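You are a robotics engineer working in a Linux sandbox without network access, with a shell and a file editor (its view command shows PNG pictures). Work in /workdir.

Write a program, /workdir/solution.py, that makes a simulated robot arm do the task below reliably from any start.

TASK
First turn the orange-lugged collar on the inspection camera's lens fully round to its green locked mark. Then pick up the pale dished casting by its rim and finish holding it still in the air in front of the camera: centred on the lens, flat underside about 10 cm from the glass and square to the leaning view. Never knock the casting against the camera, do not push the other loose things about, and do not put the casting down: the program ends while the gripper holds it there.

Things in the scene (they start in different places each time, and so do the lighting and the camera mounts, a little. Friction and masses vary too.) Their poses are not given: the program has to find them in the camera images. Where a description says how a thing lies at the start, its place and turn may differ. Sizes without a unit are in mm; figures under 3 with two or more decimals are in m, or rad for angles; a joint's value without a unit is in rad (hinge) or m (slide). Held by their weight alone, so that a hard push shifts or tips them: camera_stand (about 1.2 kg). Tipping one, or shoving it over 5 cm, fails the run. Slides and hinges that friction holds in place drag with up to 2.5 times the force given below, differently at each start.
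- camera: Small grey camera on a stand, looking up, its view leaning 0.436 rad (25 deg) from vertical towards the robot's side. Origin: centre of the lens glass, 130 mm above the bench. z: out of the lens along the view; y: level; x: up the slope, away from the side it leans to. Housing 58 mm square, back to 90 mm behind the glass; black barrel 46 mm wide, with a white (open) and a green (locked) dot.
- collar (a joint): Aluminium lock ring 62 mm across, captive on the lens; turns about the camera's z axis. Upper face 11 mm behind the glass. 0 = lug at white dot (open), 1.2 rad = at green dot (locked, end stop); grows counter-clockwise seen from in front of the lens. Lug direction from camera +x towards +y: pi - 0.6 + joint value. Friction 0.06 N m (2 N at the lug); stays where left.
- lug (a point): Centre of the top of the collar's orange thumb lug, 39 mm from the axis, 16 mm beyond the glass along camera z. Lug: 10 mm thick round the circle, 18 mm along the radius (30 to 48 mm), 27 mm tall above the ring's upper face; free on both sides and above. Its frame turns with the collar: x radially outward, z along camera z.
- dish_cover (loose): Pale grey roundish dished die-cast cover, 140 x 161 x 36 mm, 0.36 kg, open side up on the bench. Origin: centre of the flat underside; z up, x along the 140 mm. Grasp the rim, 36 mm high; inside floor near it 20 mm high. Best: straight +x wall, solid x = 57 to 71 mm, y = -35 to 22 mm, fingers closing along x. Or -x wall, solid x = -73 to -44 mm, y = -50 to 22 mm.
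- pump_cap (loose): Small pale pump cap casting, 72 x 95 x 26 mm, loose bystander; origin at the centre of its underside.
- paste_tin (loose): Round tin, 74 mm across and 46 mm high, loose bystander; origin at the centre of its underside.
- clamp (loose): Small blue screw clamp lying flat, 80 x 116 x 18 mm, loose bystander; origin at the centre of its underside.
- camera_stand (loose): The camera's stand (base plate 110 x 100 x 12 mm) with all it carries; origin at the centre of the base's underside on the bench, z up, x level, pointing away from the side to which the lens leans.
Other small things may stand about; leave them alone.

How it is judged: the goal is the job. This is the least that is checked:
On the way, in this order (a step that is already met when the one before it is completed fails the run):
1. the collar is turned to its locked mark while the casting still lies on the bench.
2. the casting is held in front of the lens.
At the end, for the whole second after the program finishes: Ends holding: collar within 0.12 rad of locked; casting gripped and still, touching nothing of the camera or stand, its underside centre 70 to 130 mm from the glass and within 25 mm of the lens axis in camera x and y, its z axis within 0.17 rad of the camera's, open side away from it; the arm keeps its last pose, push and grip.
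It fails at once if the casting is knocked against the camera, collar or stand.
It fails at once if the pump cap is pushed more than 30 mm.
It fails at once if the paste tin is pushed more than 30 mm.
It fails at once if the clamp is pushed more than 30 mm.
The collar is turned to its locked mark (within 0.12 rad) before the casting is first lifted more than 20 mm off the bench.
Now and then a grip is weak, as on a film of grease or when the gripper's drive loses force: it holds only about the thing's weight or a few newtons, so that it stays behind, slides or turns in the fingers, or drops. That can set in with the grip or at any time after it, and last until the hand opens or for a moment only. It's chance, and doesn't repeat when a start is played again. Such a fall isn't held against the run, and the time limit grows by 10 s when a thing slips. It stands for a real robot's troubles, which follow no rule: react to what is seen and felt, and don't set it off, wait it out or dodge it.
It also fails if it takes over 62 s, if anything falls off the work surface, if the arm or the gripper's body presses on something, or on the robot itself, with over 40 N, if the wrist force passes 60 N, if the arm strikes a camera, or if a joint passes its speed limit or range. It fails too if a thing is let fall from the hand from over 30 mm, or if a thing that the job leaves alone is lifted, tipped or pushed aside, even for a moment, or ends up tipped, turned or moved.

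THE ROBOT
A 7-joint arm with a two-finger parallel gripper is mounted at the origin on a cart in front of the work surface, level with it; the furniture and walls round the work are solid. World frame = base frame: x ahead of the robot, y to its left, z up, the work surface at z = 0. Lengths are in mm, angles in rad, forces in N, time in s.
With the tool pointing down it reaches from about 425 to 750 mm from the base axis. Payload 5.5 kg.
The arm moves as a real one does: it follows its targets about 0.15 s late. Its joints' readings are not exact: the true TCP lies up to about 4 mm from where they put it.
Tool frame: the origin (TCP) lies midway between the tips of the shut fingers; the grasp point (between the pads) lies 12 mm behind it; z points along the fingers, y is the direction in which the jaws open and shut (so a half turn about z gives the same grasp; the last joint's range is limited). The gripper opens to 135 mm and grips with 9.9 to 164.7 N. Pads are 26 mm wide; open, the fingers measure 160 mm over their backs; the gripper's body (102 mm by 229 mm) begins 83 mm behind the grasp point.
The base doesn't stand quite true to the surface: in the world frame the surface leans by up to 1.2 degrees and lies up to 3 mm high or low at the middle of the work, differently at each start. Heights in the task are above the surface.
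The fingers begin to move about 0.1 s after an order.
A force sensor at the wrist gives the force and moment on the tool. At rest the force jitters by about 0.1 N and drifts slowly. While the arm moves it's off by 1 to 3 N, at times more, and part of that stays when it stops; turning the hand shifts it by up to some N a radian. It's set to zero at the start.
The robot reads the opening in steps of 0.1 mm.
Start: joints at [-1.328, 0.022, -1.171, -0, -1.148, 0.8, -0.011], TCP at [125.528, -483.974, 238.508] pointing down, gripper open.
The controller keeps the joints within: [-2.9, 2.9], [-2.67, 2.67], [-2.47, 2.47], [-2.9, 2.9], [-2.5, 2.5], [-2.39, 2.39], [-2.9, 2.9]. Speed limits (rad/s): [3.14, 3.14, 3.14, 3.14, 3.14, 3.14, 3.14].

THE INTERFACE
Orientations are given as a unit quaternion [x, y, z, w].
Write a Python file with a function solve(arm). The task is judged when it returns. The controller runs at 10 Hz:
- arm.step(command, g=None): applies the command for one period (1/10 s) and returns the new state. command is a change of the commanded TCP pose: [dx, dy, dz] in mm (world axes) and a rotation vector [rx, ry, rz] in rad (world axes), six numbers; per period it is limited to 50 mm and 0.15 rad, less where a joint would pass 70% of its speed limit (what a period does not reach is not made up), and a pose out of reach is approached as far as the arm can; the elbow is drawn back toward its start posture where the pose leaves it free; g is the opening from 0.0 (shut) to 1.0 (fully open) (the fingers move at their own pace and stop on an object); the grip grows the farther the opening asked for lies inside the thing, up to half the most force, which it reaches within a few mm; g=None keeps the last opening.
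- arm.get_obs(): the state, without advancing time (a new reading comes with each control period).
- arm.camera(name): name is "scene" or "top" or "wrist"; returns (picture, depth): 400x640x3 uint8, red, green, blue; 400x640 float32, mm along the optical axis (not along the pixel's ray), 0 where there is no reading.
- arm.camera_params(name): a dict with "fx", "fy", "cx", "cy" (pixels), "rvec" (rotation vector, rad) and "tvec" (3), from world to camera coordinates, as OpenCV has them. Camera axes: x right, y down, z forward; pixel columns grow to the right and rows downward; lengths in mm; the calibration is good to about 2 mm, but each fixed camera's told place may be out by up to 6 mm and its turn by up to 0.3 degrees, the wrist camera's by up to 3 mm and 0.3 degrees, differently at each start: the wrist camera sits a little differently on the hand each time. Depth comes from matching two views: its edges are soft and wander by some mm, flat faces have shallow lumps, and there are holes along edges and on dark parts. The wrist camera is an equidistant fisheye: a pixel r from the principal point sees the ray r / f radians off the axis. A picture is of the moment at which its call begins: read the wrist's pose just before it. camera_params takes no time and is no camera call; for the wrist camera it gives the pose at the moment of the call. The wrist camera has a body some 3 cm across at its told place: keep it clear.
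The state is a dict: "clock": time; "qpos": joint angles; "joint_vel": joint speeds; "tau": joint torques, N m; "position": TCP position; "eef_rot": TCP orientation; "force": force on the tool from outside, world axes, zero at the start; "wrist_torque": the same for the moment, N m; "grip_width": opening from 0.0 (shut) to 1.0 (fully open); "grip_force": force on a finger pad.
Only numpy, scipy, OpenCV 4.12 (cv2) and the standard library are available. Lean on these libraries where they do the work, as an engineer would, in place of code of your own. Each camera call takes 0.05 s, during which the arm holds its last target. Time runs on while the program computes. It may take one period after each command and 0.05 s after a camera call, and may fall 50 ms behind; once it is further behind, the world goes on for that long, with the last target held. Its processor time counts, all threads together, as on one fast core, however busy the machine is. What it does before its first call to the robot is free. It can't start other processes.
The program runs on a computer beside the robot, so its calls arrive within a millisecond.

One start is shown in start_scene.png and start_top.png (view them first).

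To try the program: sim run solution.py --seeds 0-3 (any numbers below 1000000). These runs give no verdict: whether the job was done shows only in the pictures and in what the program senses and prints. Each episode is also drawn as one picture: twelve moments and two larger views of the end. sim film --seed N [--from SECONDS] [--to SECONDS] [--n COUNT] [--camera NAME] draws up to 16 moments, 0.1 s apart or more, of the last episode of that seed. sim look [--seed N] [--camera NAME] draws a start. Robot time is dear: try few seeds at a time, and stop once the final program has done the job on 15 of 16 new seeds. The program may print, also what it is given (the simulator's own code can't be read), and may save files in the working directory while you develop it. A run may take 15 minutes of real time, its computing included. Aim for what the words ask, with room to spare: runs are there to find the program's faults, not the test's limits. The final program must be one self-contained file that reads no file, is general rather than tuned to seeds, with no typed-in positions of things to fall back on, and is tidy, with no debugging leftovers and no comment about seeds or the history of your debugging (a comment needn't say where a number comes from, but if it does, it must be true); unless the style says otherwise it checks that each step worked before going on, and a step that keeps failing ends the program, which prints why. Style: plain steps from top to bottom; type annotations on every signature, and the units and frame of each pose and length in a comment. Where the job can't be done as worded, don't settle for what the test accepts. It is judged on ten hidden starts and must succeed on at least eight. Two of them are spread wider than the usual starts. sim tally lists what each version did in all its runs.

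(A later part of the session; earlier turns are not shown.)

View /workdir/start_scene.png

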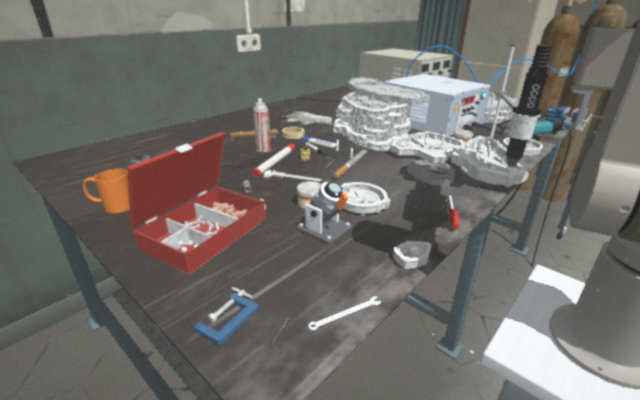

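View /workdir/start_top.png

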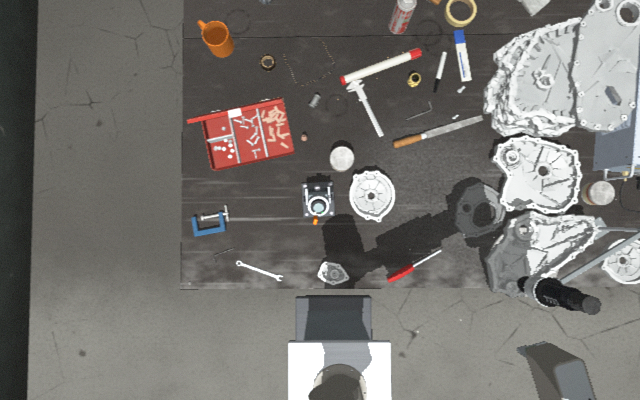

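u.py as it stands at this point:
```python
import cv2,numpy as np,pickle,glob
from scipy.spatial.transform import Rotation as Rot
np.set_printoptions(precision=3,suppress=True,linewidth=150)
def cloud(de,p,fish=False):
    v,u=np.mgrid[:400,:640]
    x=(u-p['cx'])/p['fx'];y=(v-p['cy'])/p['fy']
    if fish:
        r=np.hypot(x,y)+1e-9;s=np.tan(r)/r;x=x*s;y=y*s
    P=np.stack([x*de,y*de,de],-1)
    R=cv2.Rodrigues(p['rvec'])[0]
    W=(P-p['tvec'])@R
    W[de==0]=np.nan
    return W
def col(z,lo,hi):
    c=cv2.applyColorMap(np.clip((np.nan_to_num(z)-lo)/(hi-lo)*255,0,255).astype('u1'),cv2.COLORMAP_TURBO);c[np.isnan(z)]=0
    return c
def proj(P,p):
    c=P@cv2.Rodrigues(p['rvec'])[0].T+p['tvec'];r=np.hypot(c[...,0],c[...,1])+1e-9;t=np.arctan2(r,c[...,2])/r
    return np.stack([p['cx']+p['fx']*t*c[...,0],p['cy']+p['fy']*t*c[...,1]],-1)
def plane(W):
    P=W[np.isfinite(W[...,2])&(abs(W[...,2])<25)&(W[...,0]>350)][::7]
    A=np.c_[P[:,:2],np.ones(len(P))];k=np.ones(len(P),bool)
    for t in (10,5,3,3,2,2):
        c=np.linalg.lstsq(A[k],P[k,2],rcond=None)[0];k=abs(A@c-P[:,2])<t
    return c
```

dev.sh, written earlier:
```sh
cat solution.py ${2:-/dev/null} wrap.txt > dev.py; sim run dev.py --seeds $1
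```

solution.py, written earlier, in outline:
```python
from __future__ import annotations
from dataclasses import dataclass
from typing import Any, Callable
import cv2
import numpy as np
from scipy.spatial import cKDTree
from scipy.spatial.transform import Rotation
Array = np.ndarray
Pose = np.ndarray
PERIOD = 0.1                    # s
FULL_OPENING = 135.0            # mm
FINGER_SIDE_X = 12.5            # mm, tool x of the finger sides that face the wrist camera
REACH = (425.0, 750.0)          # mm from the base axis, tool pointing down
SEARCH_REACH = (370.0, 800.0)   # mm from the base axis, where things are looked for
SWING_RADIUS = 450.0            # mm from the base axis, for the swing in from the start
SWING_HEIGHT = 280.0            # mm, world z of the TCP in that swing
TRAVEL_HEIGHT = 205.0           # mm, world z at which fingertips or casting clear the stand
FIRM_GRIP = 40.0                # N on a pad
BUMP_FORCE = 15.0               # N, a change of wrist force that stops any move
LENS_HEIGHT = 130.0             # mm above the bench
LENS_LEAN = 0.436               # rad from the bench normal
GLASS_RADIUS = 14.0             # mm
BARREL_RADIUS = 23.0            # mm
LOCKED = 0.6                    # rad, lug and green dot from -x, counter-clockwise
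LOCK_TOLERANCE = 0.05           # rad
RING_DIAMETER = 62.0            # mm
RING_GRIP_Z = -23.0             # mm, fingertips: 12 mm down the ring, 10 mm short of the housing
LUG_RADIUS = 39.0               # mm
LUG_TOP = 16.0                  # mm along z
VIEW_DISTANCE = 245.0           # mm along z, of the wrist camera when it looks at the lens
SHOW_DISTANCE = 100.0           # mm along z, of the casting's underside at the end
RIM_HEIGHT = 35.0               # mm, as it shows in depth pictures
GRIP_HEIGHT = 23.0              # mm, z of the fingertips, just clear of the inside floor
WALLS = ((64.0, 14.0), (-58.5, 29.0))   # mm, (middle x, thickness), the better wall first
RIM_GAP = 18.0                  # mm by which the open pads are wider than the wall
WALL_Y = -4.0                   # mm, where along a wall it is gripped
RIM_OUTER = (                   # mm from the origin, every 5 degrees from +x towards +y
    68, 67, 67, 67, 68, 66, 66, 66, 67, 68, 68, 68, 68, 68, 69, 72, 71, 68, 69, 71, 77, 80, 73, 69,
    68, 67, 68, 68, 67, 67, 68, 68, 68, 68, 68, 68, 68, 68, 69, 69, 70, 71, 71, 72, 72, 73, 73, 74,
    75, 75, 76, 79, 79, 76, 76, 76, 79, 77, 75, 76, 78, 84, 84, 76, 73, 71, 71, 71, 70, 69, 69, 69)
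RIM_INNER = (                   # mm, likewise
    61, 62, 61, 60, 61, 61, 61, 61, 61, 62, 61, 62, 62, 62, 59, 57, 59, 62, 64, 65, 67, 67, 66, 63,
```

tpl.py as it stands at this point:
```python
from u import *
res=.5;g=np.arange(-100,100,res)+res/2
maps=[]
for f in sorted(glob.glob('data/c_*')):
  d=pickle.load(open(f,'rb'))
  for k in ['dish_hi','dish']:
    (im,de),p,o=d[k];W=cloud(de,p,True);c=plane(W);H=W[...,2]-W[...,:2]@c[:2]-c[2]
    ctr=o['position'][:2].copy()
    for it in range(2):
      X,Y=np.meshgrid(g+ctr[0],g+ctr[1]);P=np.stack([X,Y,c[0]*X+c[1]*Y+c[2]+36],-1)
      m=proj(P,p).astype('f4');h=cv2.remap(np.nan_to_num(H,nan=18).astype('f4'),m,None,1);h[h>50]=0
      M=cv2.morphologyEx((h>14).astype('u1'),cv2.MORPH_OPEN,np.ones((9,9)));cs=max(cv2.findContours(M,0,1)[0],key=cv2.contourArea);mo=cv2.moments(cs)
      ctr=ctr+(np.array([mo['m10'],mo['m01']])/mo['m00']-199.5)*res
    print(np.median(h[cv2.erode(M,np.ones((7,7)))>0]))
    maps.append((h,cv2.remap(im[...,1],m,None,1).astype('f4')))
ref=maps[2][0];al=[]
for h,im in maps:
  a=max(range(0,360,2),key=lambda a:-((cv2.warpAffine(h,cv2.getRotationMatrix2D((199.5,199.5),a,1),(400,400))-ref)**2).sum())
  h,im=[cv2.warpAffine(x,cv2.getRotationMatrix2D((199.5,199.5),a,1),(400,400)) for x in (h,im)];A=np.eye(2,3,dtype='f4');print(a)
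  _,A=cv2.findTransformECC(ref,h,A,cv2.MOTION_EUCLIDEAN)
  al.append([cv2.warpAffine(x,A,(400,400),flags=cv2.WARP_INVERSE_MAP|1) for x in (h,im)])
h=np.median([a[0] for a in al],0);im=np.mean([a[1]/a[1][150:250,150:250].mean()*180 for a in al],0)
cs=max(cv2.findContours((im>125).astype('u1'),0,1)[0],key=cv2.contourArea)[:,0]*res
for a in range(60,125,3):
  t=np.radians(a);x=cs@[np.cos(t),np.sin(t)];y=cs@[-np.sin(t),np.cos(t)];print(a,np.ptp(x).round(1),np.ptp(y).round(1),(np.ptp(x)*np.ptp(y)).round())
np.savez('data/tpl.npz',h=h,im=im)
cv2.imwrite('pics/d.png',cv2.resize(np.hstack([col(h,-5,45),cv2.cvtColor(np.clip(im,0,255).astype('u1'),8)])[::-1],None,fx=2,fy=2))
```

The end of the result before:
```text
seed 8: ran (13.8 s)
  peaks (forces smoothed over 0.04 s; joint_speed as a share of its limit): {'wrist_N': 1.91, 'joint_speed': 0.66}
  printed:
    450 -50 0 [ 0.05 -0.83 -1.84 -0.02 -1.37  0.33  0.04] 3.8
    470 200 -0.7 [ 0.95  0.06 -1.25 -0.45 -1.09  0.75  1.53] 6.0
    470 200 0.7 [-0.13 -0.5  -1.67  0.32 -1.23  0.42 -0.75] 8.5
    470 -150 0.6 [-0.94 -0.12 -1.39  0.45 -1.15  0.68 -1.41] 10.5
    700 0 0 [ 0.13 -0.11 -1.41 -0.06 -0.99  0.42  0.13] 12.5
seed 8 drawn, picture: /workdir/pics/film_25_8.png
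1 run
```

```bash
cd /workdir; sim run solution.py --seeds 100-107
```

```text
seed 100: ran (29.37 s, 0.12 s of it while the program computed)
  peaks (forces smoothed over 0.04 s; joint_speed as a share of its limit): {'wrist_N': 10.11, 'joint_speed': 0.36}
  printed:
      6.6 s  turning the collar by 0.75 rad
     14.6 s  collar locked, lug +0.005 rad from the green dot
     28.0 s  holding the casting at (-0.1, -0.6, 100.5) mm in the lens frame, 0.002 rad from square
seed 101: ran (28.32 s, 0.07 s of it while the program computed)
  peaks (forces smoothed over 0.04 s; joint_speed as a share of its limit): {'wrist_N': 16.01, 'joint_speed': 0.4}
  printed:
      5.7 s  turning the collar by 1.03 rad
     14.3 s  collar locked, lug +0.003 rad from the green dot
     27.0 s  holding the casting at (-0.2, -0.6, 100.7) mm in the lens frame, 0.002 rad from square
seed 102: ran (29.87 s, 0.12 s of it while the program computed)
  peaks (forces smoothed over 0.04 s; joint_speed as a share of its limit): {'wrist_N': 21.75, 'joint_speed': 0.35}
  printed:
      6.8 s  turning the collar by 1.12 rad
     15.5 s  collar locked, lug -0.004 rad from the green dot
     28.5 s  holding the casting at (-0.2, -0.3, 100.6) mm in the lens frame, 0.003 rad from square
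seed 103: ran (28.21 s, 0.06 s of it while the program computed)
  peaks (forces smoothed over 0.04 s; joint_speed as a share of its limit): {'wrist_N': 9.53, 'joint_speed': 0.38}
  printed:
      5.6 s  turning the collar by 1.17 rad
     14.6 s  collar locked, lug +0.004 rad from the green dot
     26.9 s  holding the casting at (-0.5, -0.0, 100.4) mm in the lens frame, 0.001 rad from square
seed 104: ran (49.36 s, 0.16 s of it while the program computed)
  peaks (forces smoothed over 0.04 s; joint_speed as a share of its limit): {'wrist_N': 11.24, 'joint_speed': 0.35}
  printed:
      6.2 s  turning the collar by 1.08 rad
     14.9 s  collar locked, lug -0.001 rad from the green dot
     21.4 s  the grip failed
     32.0 s  the grip failed
     48.0 s  holding the casting at (0.7, -0.2, 101.8) mm in the lens frame, 0.003 rad from square
seed 105: ran (30.8 s, 0.1 s of it while the program computed)
  peaks (forces smoothed over 0.04 s; joint_speed as a share of its limit): {'wrist_N': 9.43, 'joint_speed': 0.36}
  printed:
      5.3 s  turning the collar by 0.92 rad
     13.8 s  collar locked, lug +0.012 rad from the green dot
     29.4 s  holding the casting at (-0.3, -0.1, 100.9) mm in the lens frame, 0.002 rad from square
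seed 106: ran (28.3 s)
  peaks (forces smoothed over 0.04 s; joint_speed as a share of its limit): {'wrist_N': 9.98, 'joint_speed': 0.38}
  printed:
      4.0 s  turning the collar by 1.08 rad
     12.8 s  collar locked, lug -0.004 rad from the green dot
     26.9 s  holding the casting at (-0.3, 0.0, 100.5) mm in the lens frame, 0.002 rad from square
seed 107: ran (27.81 s, 0.06 s of it while the program computed)
  peaks (forces smoothed over 0.04 s; joint_speed as a share of its limit): {'wrist_N': 11.04, 'joint_speed': 0.43}
  printed:
      6.0 s  turning the collar by 0.77 rad
     13.7 s  collar locked, lug +0.010 rad from the green dot
     26.5 s  holding the casting at (-1.2, -0.1, 100.5) mm in the lens frame, 0.003 rad from square
seed 100 drawn, picture: /workdir/pics/film_33_100.png
seed 101 drawn, picture: /workdir/pics/film_33_101.png
seed 102 drawn, picture: /workdir/pics/film_33_102.png
seed 103 drawn, picture: /workdir/pics/film_33_103.png
seed 104 drawn, picture: /workdir/pics/film_33_104.png
seed 105 drawn, picture: /workdir/pics/film_33_105.png
seed 106 drawn, picture: /workdir/pics/film_33_106.png
seed 107 drawn, picture: /workdir/pics/film_33_107.png
8 run
```

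```bash
cd /workdir; sim film --seed 104 --from 40.5 --to 49.3 --n 16 --camera wrist; cp pics/part_*_104.png pics/a.png; sim film --seed 104 --from 20 --to 33 --n 16 --camera wrist; ls -t pics | head -3
```

View /workdir/pics/film_33_104.png

View /workdir/pics/a.png

```text
picture: /workdir/pics/part_2_104.png
picture: /workdir/pics/part_3_104.png
part_3_104.png
a.png
part_2_104.png
```

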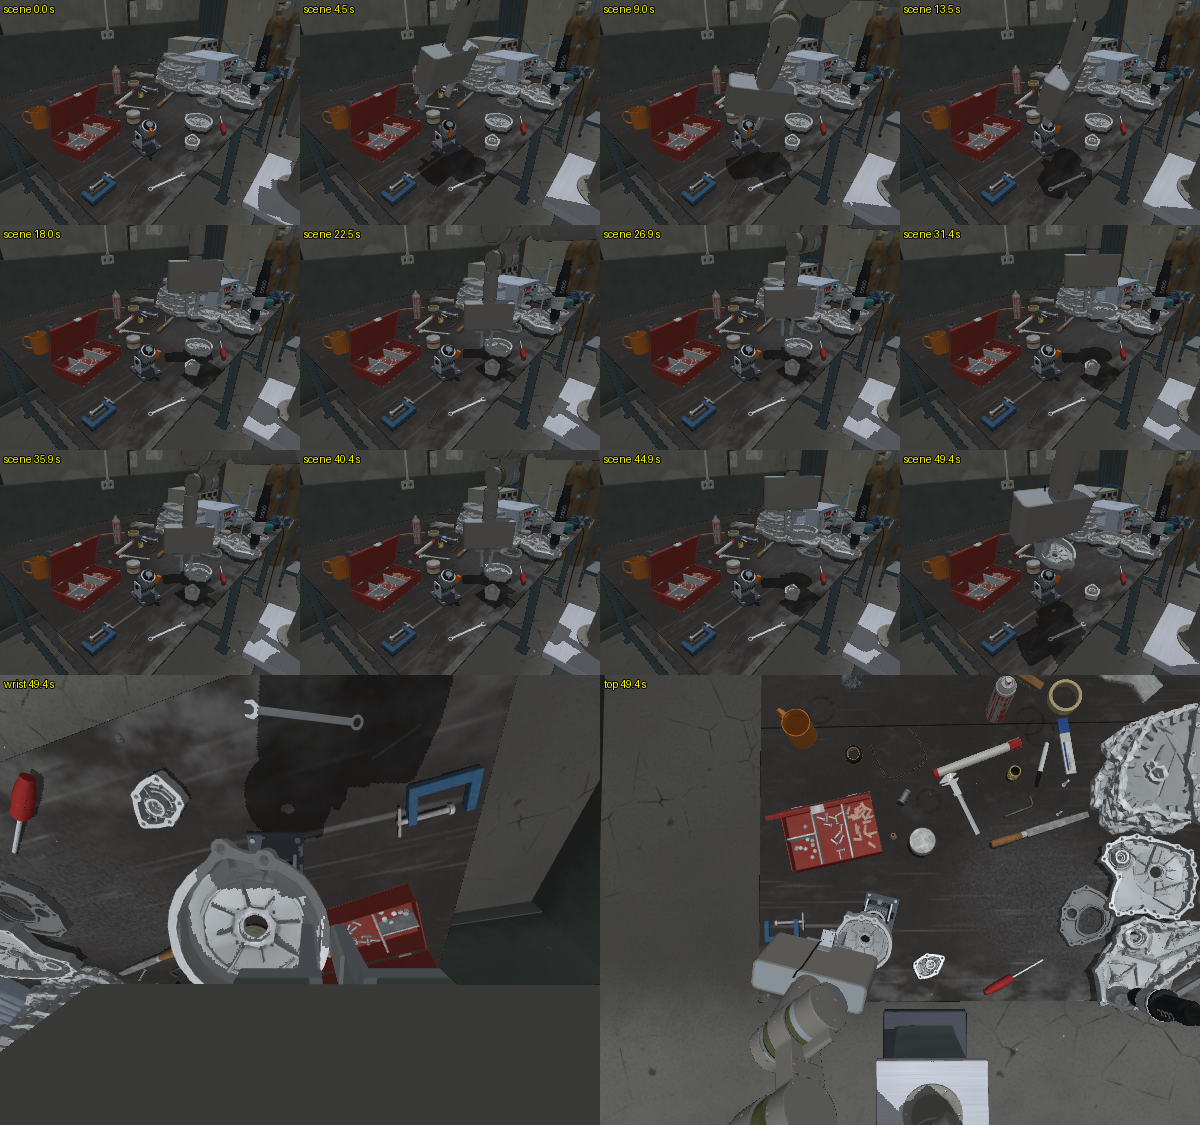

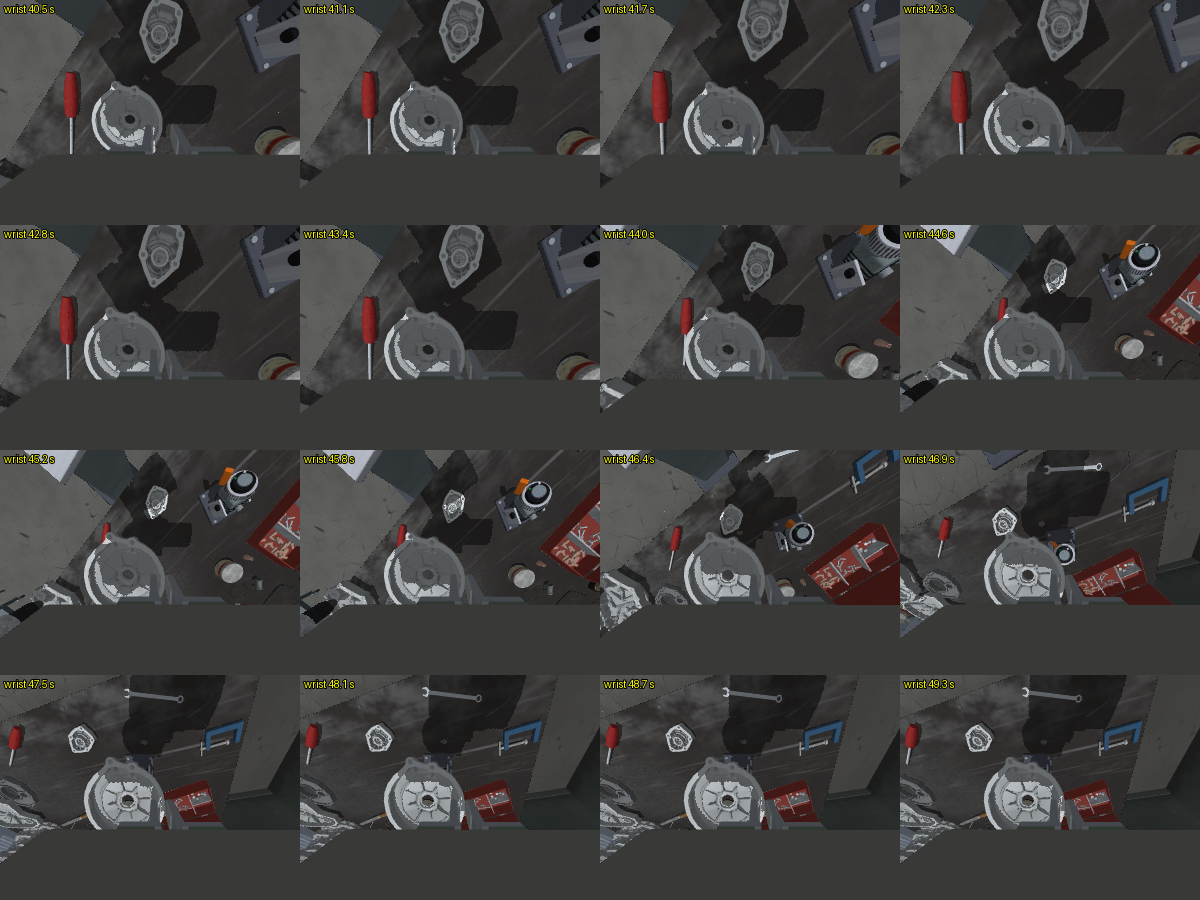

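```bash
cd /workdir; sh dev.sh 104; sim run solution.py --seeds 108-115
```

View /workdir/pics/part_3_104.png

```text
seed 104: stopped at 17.10 s: the program stopped with an error, or used up its computing time (17.1 s)
  peaks (forces smoothed over 0.04 s; joint_speed as a share of its limit): {'wrist_N': 11.24, 'joint_speed': 0.35}
  printed:
    Traceback (most recent call last):
      File "/workdir/dev.py", line 802, in solve
        _solve(r)
        ~~~~~~^^^
      File "/workdir/dev.py", line 776, in solve
        do_task(robot)
        ~~~~~~~^^^^^^^
      File "/workdir/dev.py", line 760, in do_task
        casting, cloud = locate_casting(robot, casting)
                         ~~~~~~~~~~~~~~^^^^^^^^^^^^^^^^
      File "/workdir/dev.py", line 615, in locate_casting
        casting = measure_casting(picture, guess)
      File "/workdir/dev.py", line 583, in measure_casting
        casting, fit = fit_on(ground)
                       ~~~~~~^^^^^^^^
      File "/workdir/dev.py", line 581, in fit_on
        return align_casting(cloud, match, capture=8)
    TypeError: align_casting() got an unexpected keyword argument 'capture'
          mount [-1.56 -1.65  0.  ]
          lens [543.5 156.4 133.8] [-0.403  0.098  0.91 ]
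          lens [543.9 157.1 133.4] [-0.405  0.092  0.91 ]
      6.2 s  turning the collar by 1.08 rad
          lens [546.1 158.6 133.5] [-0.406  0.089  0.909]
     14.9 s  collar locked, lug -0.001 rad from the green dot
          file 92053
seed 104 drawn, picture: /workdir/pics/film_34_104.png
1 run
seed 108: ran (29.1 s, 0.05 s of it while the program computed)
  peaks (forces smoothed over 0.04 s; joint_speed as a share of its limit): {'wrist_N': 10.82, 'joint_speed': 0.35}
  printed:
      6.2 s  turning the collar by 0.92 rad
     14.4 s  collar locked, lug +0.004 rad from the green dot
     27.8 s  holding the casting at (-0.2, -1.0, 100.4) mm in the lens frame, 0.002 rad from square
seed 109: ran (26.91 s, 0.06 s of it while the program computed)
  peaks (forces smoothed over 0.04 s; joint_speed as a share of its limit): {'wrist_N': 12.38, 'joint_speed': 0.35}
  printed:
      5.1 s  turning the collar by 1.15 rad
     14.0 s  collar locked, lug +0.002 rad from the green dot
     25.6 s  holding the casting at (-0.5, -0.7, 100.5) mm in the lens frame, 0.003 rad from square
seed 110: ran (24.4 s, 0.1 s of it while the program computed)
  peaks (forces smoothed over 0.04 s; joint_speed as a share of its limit): {'wrist_N': 15.34, 'joint_speed': 0.39}
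  printed:
      4.3 s  turning the collar by 0.82 rad
     12.3 s  collar locked, lug -0.002 rad from the green dot
     23.1 s  holding the casting at (0.2, 0.1, 100.7) mm in the lens frame, 0.002 rad from square
seed 111: ran (26.71 s, 0.06 s of it while the program computed)
  peaks (forces smoothed over 0.04 s; joint_speed as a share of its limit): {'wrist_N': 10.16, 'joint_speed': 0.32}
  printed:
      6.0 s  turning the collar by 0.97 rad
     14.4 s  collar locked, lug +0.007 rad from the green dot
     25.4 s  holding the casting at (-0.9, -0.2, 100.5) mm in the lens frame, 0.001 rad from square
seed 112: ran (29.6 s, 0.05 s of it while the program computed)
  peaks (forces smoothed over 0.04 s; joint_speed as a share of its limit): {'wrist_N': 15.42, 'joint_speed': 0.36}
  printed:
      7.0 s  turning the collar by 1.03 rad
     15.6 s  collar locked, lug +0.000 rad from the green dot
     28.2 s  holding the casting at (0.3, -0.4, 100.4) mm in the lens frame, 0.001 rad from square
seed 113: ran (28.1 s, 0.05 s of it while the program computed)
  peaks (forces smoothed over 0.04 s; joint_speed as a share of its limit): {'wrist_N': 12.16, 'joint_speed': 0.31}
  printed:
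      5.9 s  turning the collar by 1.11 rad
     14.7 s  collar locked, lug +0.001 rad from the green dot
     26.8 s  holding the casting at (0.1, -0.1, 100.5) mm in the lens frame, 0.001 rad from square
seed 114: ran (27.67 s, 0.12 s of it while the program computed)
  peaks (forces smoothed over 0.04 s; joint_speed as a share of its limit): {'wrist_N': 8.85, 'joint_speed': 0.46}
  printed:
      5.5 s  turning the collar by 0.81 rad
     13.7 s  collar locked, lug +0.009 rad from the green dot
     26.3 s  holding the casting at (-0.1, -0.1, 100.5) mm in the lens frame, 0.001 rad from square
seed 115: ran (31.2 s)
  peaks (forces smoothed over 0.04 s; joint_speed as a share of its limit): {'wrist_N': 12.62, 'joint_speed': 0.4}
  printed:
      5.2 s  turning the collar by 1.01 rad
     13.6 s  collar locked, lug +0.001 rad from the green dot
     29.9 s  holding the casting at (0.2, -0.2, 100.6) mm in the lens frame, 0.001 rad from square
seed 108 drawn, picture: /workdir/pics/film_42_108.png
seed 109 drawn, picture: /workdir/pics/film_42_109.png
seed 110 drawn, picture: /workdir/pics/film_42_110.png
seed 111 drawn, picture: /workdir/pics/film_42_111.png
seed 112 drawn, picture: /workdir/pics/film_42_112.png
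seed 113 drawn, picture: /workdir/pics/film_42_113.png
seed 114 drawn, picture: /workdir/pics/film_42_114.png
seed 115 drawn, picture: /workdir/pics/film_42_115.png
8 run
```

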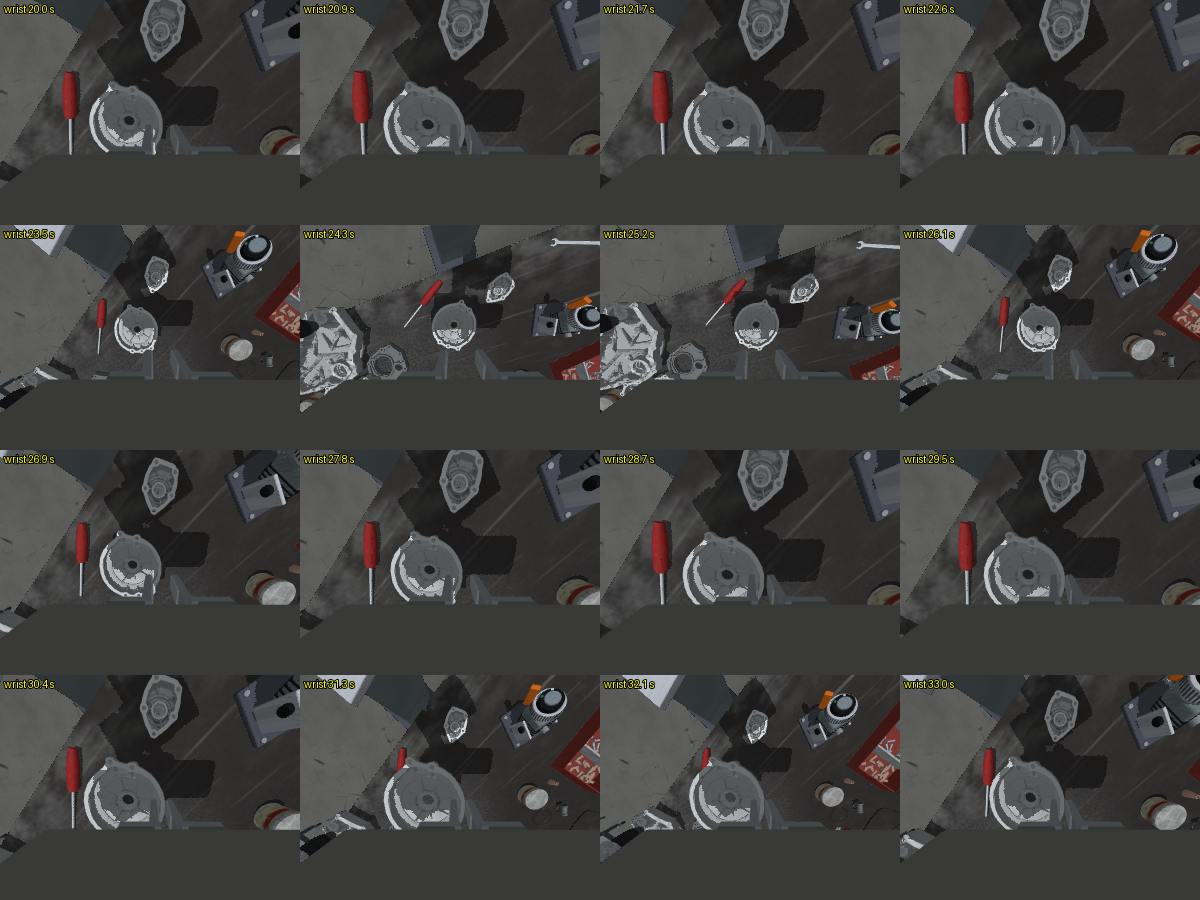

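```bash
cd /workdir; sed -i 's/def align_casting(c,g,cap):/def align_casting(c,g,capture):\n    cap=capture/' wrap.txt; sh dev.sh 104; python -c "
import cv2,numpy as np
t=[]
for s in range(100,116):
  im=cv2.imread(f'pics/film_{33 if s<108 else 42}_{s}.png')
  a=cv2.resize(np.hstack([im[70:215,50:240],im[520:665,950:1140]]),None,fx=1.3,fy=1.3,interpolation=2);cv2.putText(a,str(s),(4,16),0,.6,(0,255,255),2);t.append(a)
cv2.imwrite('pics/d.png',np.vstack([np.hstack(t[i:i+4]) for i in range(0,16,4)]))"; sim tally | tail -25
```

View /workdir/pics/d.png

View /workdir/pics/film_42_115.png

```text
seed 104: ran (28.95 s, 0.1 s of it while the program computed)
  peaks (forces smoothed over 0.04 s; joint_speed as a share of its limit): {'wrist_N': 9.59, 'joint_speed': 0.36}
  printed:
          mount [-1.41 -1.71  0.  ]
          lens [543.5 156.5 133.8] [-0.403  0.097  0.91 ]
          lens [544.1 156.7 133.7] [-0.402  0.102  0.91 ]
      6.3 s  turning the collar by 1.07 rad
          lens [546.  158.3 133.5] [-0.404  0.099  0.91 ]
     14.8 s  collar locked, lug +0.006 rad from the green dot
          icp 8 [ 4.869e+02 -1.571e+02  3.000e-01] [ 0.002 -0.011  1.   ] 0.91
          room 99.2 [ 538. -118.   24.] 550
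          room 17.1 [ 446. -199.   23.] 488
          grip 20.9 13.6 82
          icp 20 [  6.7 -64.7  25. ] [-0.009 -0.007 -1.   ] 0.89
          icp 20 [  6.6 -64.8  25. ] [-0.006 -0.009 -1.   ] 0.93
          icp 20 [  7.1 -65.1  24.9] [-0.009 -0.006 -1.   ] 0.93
     27.0 s  holding the casting at (-0.2, -0.8, 100.6) mm in the lens frame, 0.004 rad from square
          file 92053
seed 104 drawn, picture: /workdir/pics/film_43_104.png
1 run
versions 1-2: 5 runs
version 3, dev.py: 2 runs, on seeds 1-2; peak wrist force 9 N, highest fall 0 mm, largest shift of a thing to be left alone 0 mm
version 4, dev.py: 2 runs, on seeds 1-2; peak wrist force 8 N, highest fall 0 mm, largest shift of a thing to be left alone 0 mm
version 5, dev.py: 2 runs, on seeds 1-2; peak wrist force 22 N, highest fall 0 mm, largest shift of a thing to be left alone 0 mm
version 6, dev.py: 6 runs, on seeds 0-5; peak wrist force 16 N, highest fall 0 mm, largest shift of a thing to be left alone 0 mm
version 7, dev.py: 2 runs, on seeds 3-4; peak wrist force 16 N, highest fall 0 mm, largest shift of a thing to be left alone 0 mm
version 8, dev.py: 2 runs, on seeds 4-5; peak wrist force 9 N, highest fall 60 mm, largest shift of a thing to be left alone 0 mm
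version 9, dev.py: 1 runs, on seeds 3; peak wrist force 15 N, highest fall 0 mm, largest shift of a thing to be left alone 0 mm
version 10, dev.py: 2 runs, on seeds 6-7; peak wrist force 14 N, highest fall 165 mm, largest shift of a thing to be left alone 0 mm
version 11, reach.py: 1 runs, on seeds 8; peak wrist force 2 N, highest fall 0 mm, largest shift of a thing to be left alone 0 mm
version 12, solution.py as it stands: 16 runs, on seeds 100-115; peak wrist force 22 N, highest fall 0 mm, largest shift of a thing to be left alone 0 mm
version 13, dev.py: 1 runs, on seeds 104; peak wrist force 11 N, highest fall 0 mm, largest shift of a thing to be left alone 0 mm
version 14, dev.py: 1 runs, on seeds 104; peak wrist force 10 N, highest fall 0 mm, largest shift of a thing to be left alone 0 mm
```

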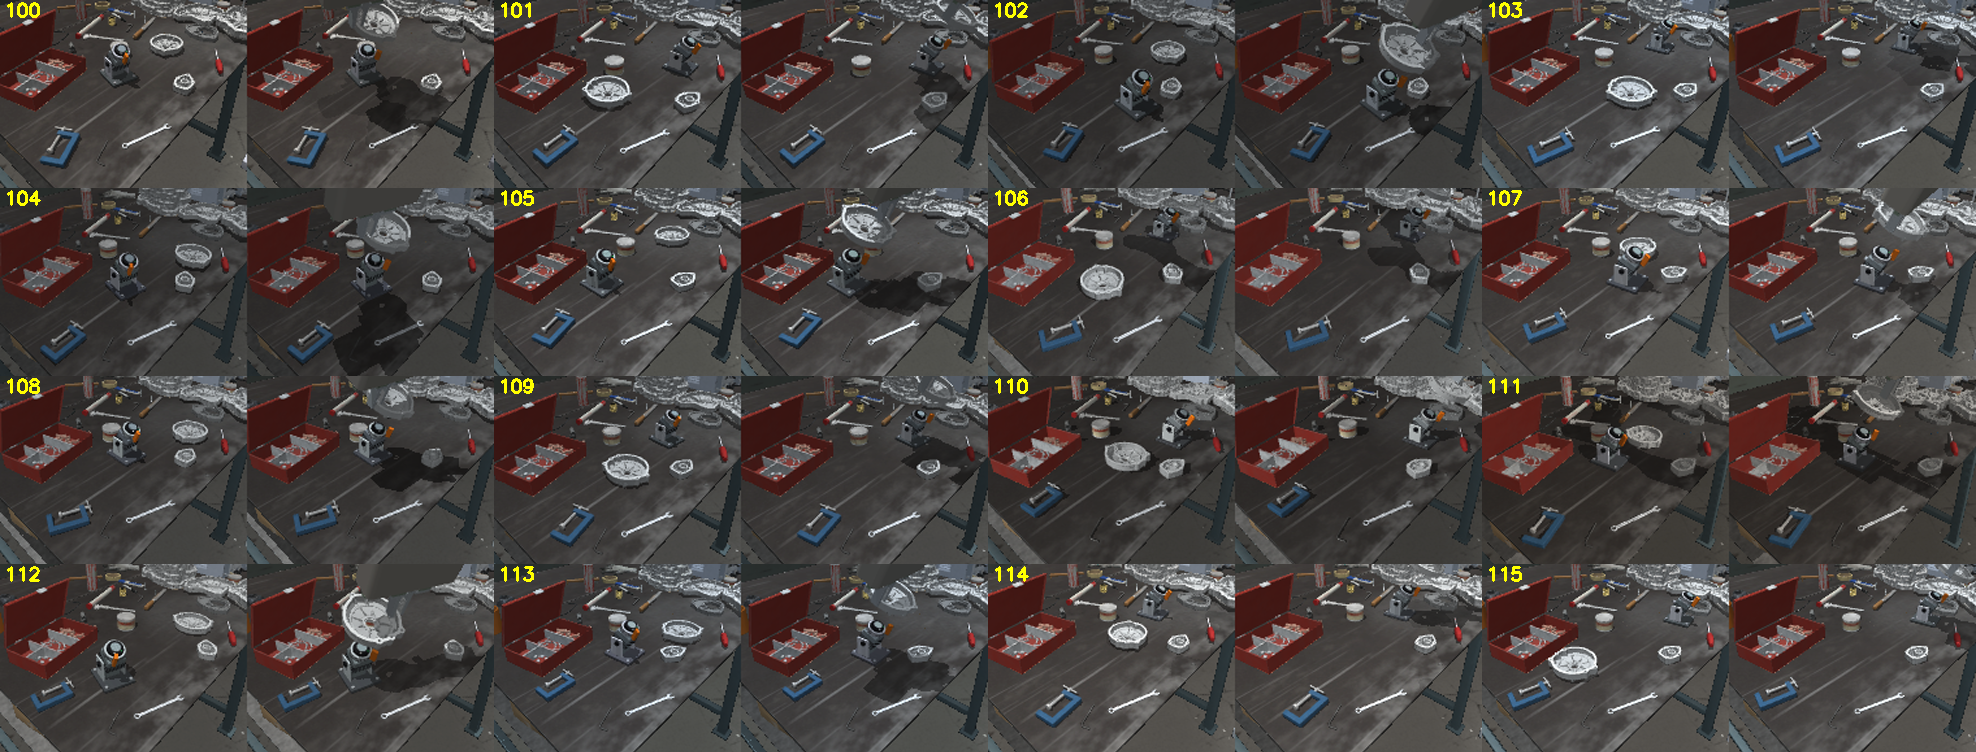

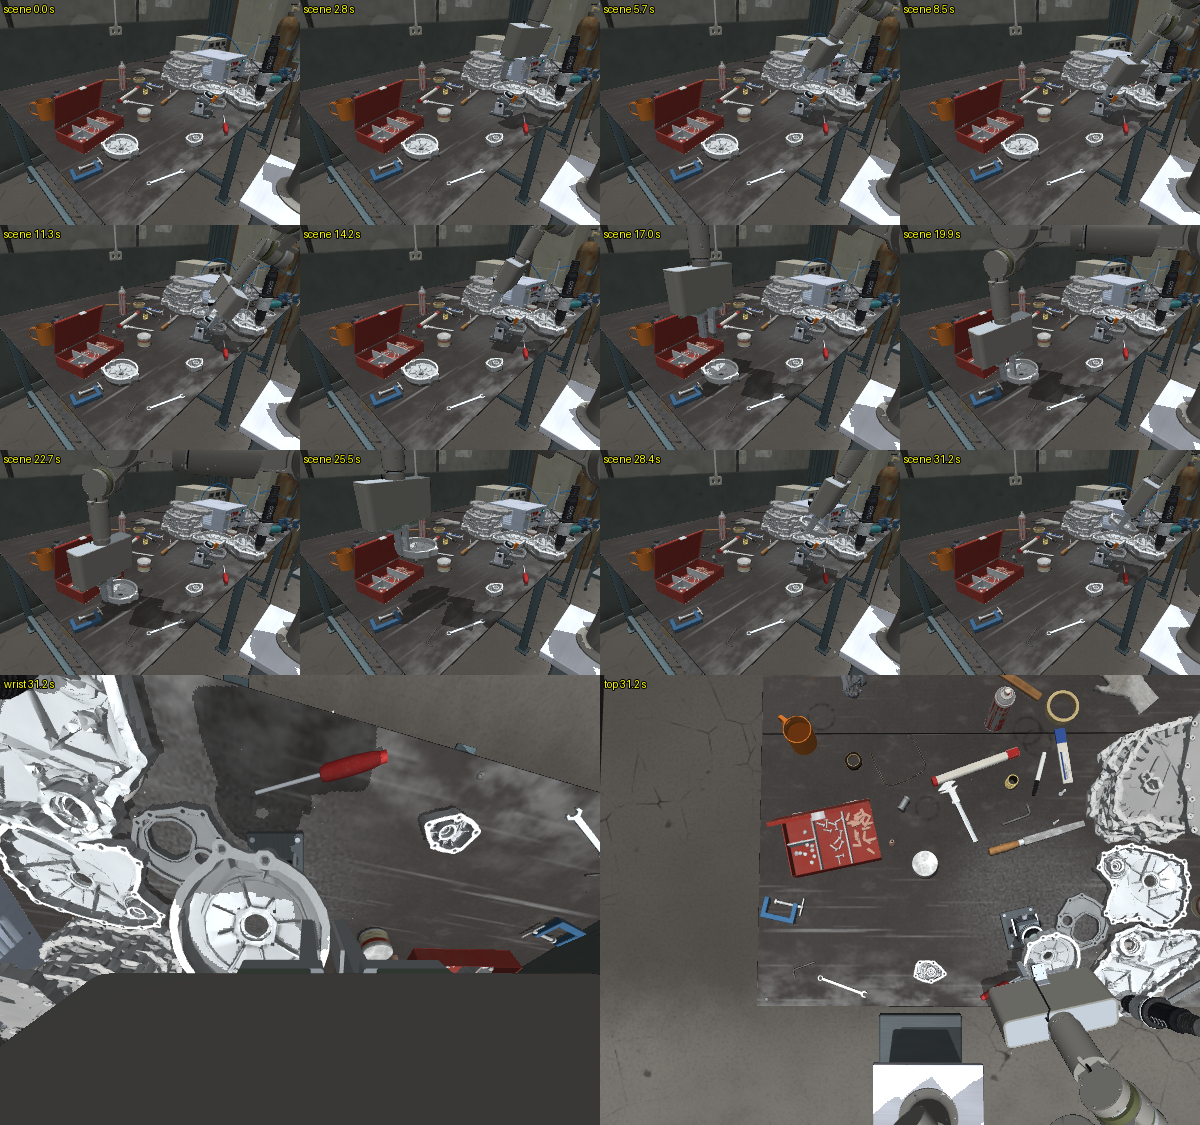

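```bash
cd /workdir; OPENBLAS_NUM_THREADS=1 python -c "
from u import *
import solution as S
log,sh=pickle.load(open('data/r92053.pkl','rb'))
q=np.vstack([S.make_picture(*s[1],s[2],False,np.eye(4)).cloud(1) for s in sh if s[0] in('top','scene')])
q=q[(q[:,2]>170)&(q[:,2]<480)&(q[:,0]>290)&(q[:,0]<450)&(q[:,1]<-470)&(q[:,1]>-620)];print(np.percentile(q,[2,50,98],axis=0))
def gap(T):
  p=S.apply(S.inverse(T),q);g=[]
  for c,h in [((0,0,-160),(51,115,65)),((80,-10,-200),(35,35,35)),((0,0,-340),(55,55,120))]:
    g.append(np.sort(np.linalg.norm(np.maximum(abs(p-c)-h,0),axis=1))[5])
  return int(min(g))
for x in (470,520,580):
 for y in (-240,-280,-320):
  print(x,y,[min(gap(S.lens_pose(np.eye(4),np.array([x,y,130.]),a)@S.shift(0,s*65,123)@S.FACING) for s in(-1,1)) for a in (-.3,0,.3,.45,.6)])
"; for s in $(seq 200 223); do sim look --seed $s --camera top >/dev/null; done; python -c "
import cv2,numpy as np
ims=[cv2.imread(f'pics/look_{i}.png')[130:310,180:500] for i in range(200,224)]
cv2.imwrite('pics/m.png',np.vstack([np.hstack(ims[i:i+6]) for i in range(0,24,6)]))"
```

View /workdir/pics/m.png

```text
[[ 312.411 -593.546  175.341]
 [ 343.1   -518.75   275.926]
 [ 373.841 -502.867  417.413]]
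470 -240 [116, 87, 55, 51, 49]
470 -280 [78, 47, 17, 25, 12]
470 -320 [39, 8, 0, 7, 0]
520 -240 [128, 92, 72, 71, 55]
520 -280 [90, 54, 45, 31, 25]
520 -320 [51, 19, 21, 0, 3]
580 -240 [145, 113, 105, 90, 97]
580 -280 [108, 79, 67, 61, 74]
580 -320 [71, 49, 33, 41, 52]
[ WARN:0@0.013] global loadsave.cpp:275 findDecoder imread_('pics/look_200.png'): can't open/read file: check file path/integrity
Traceback (most recent call last):
  File "<string>", line 3, in <module>
    ims=[cv2.imread(f'pics/look_{i}.png')[130:310,180:500] for i in range(200,224)]
         ~~~~~~~~~~~~~~~~~~~~~~~~~~~~~~~~^^^^^^^^^^^^^^^^^
TypeError: 'NoneType' object is not subscriptable
```

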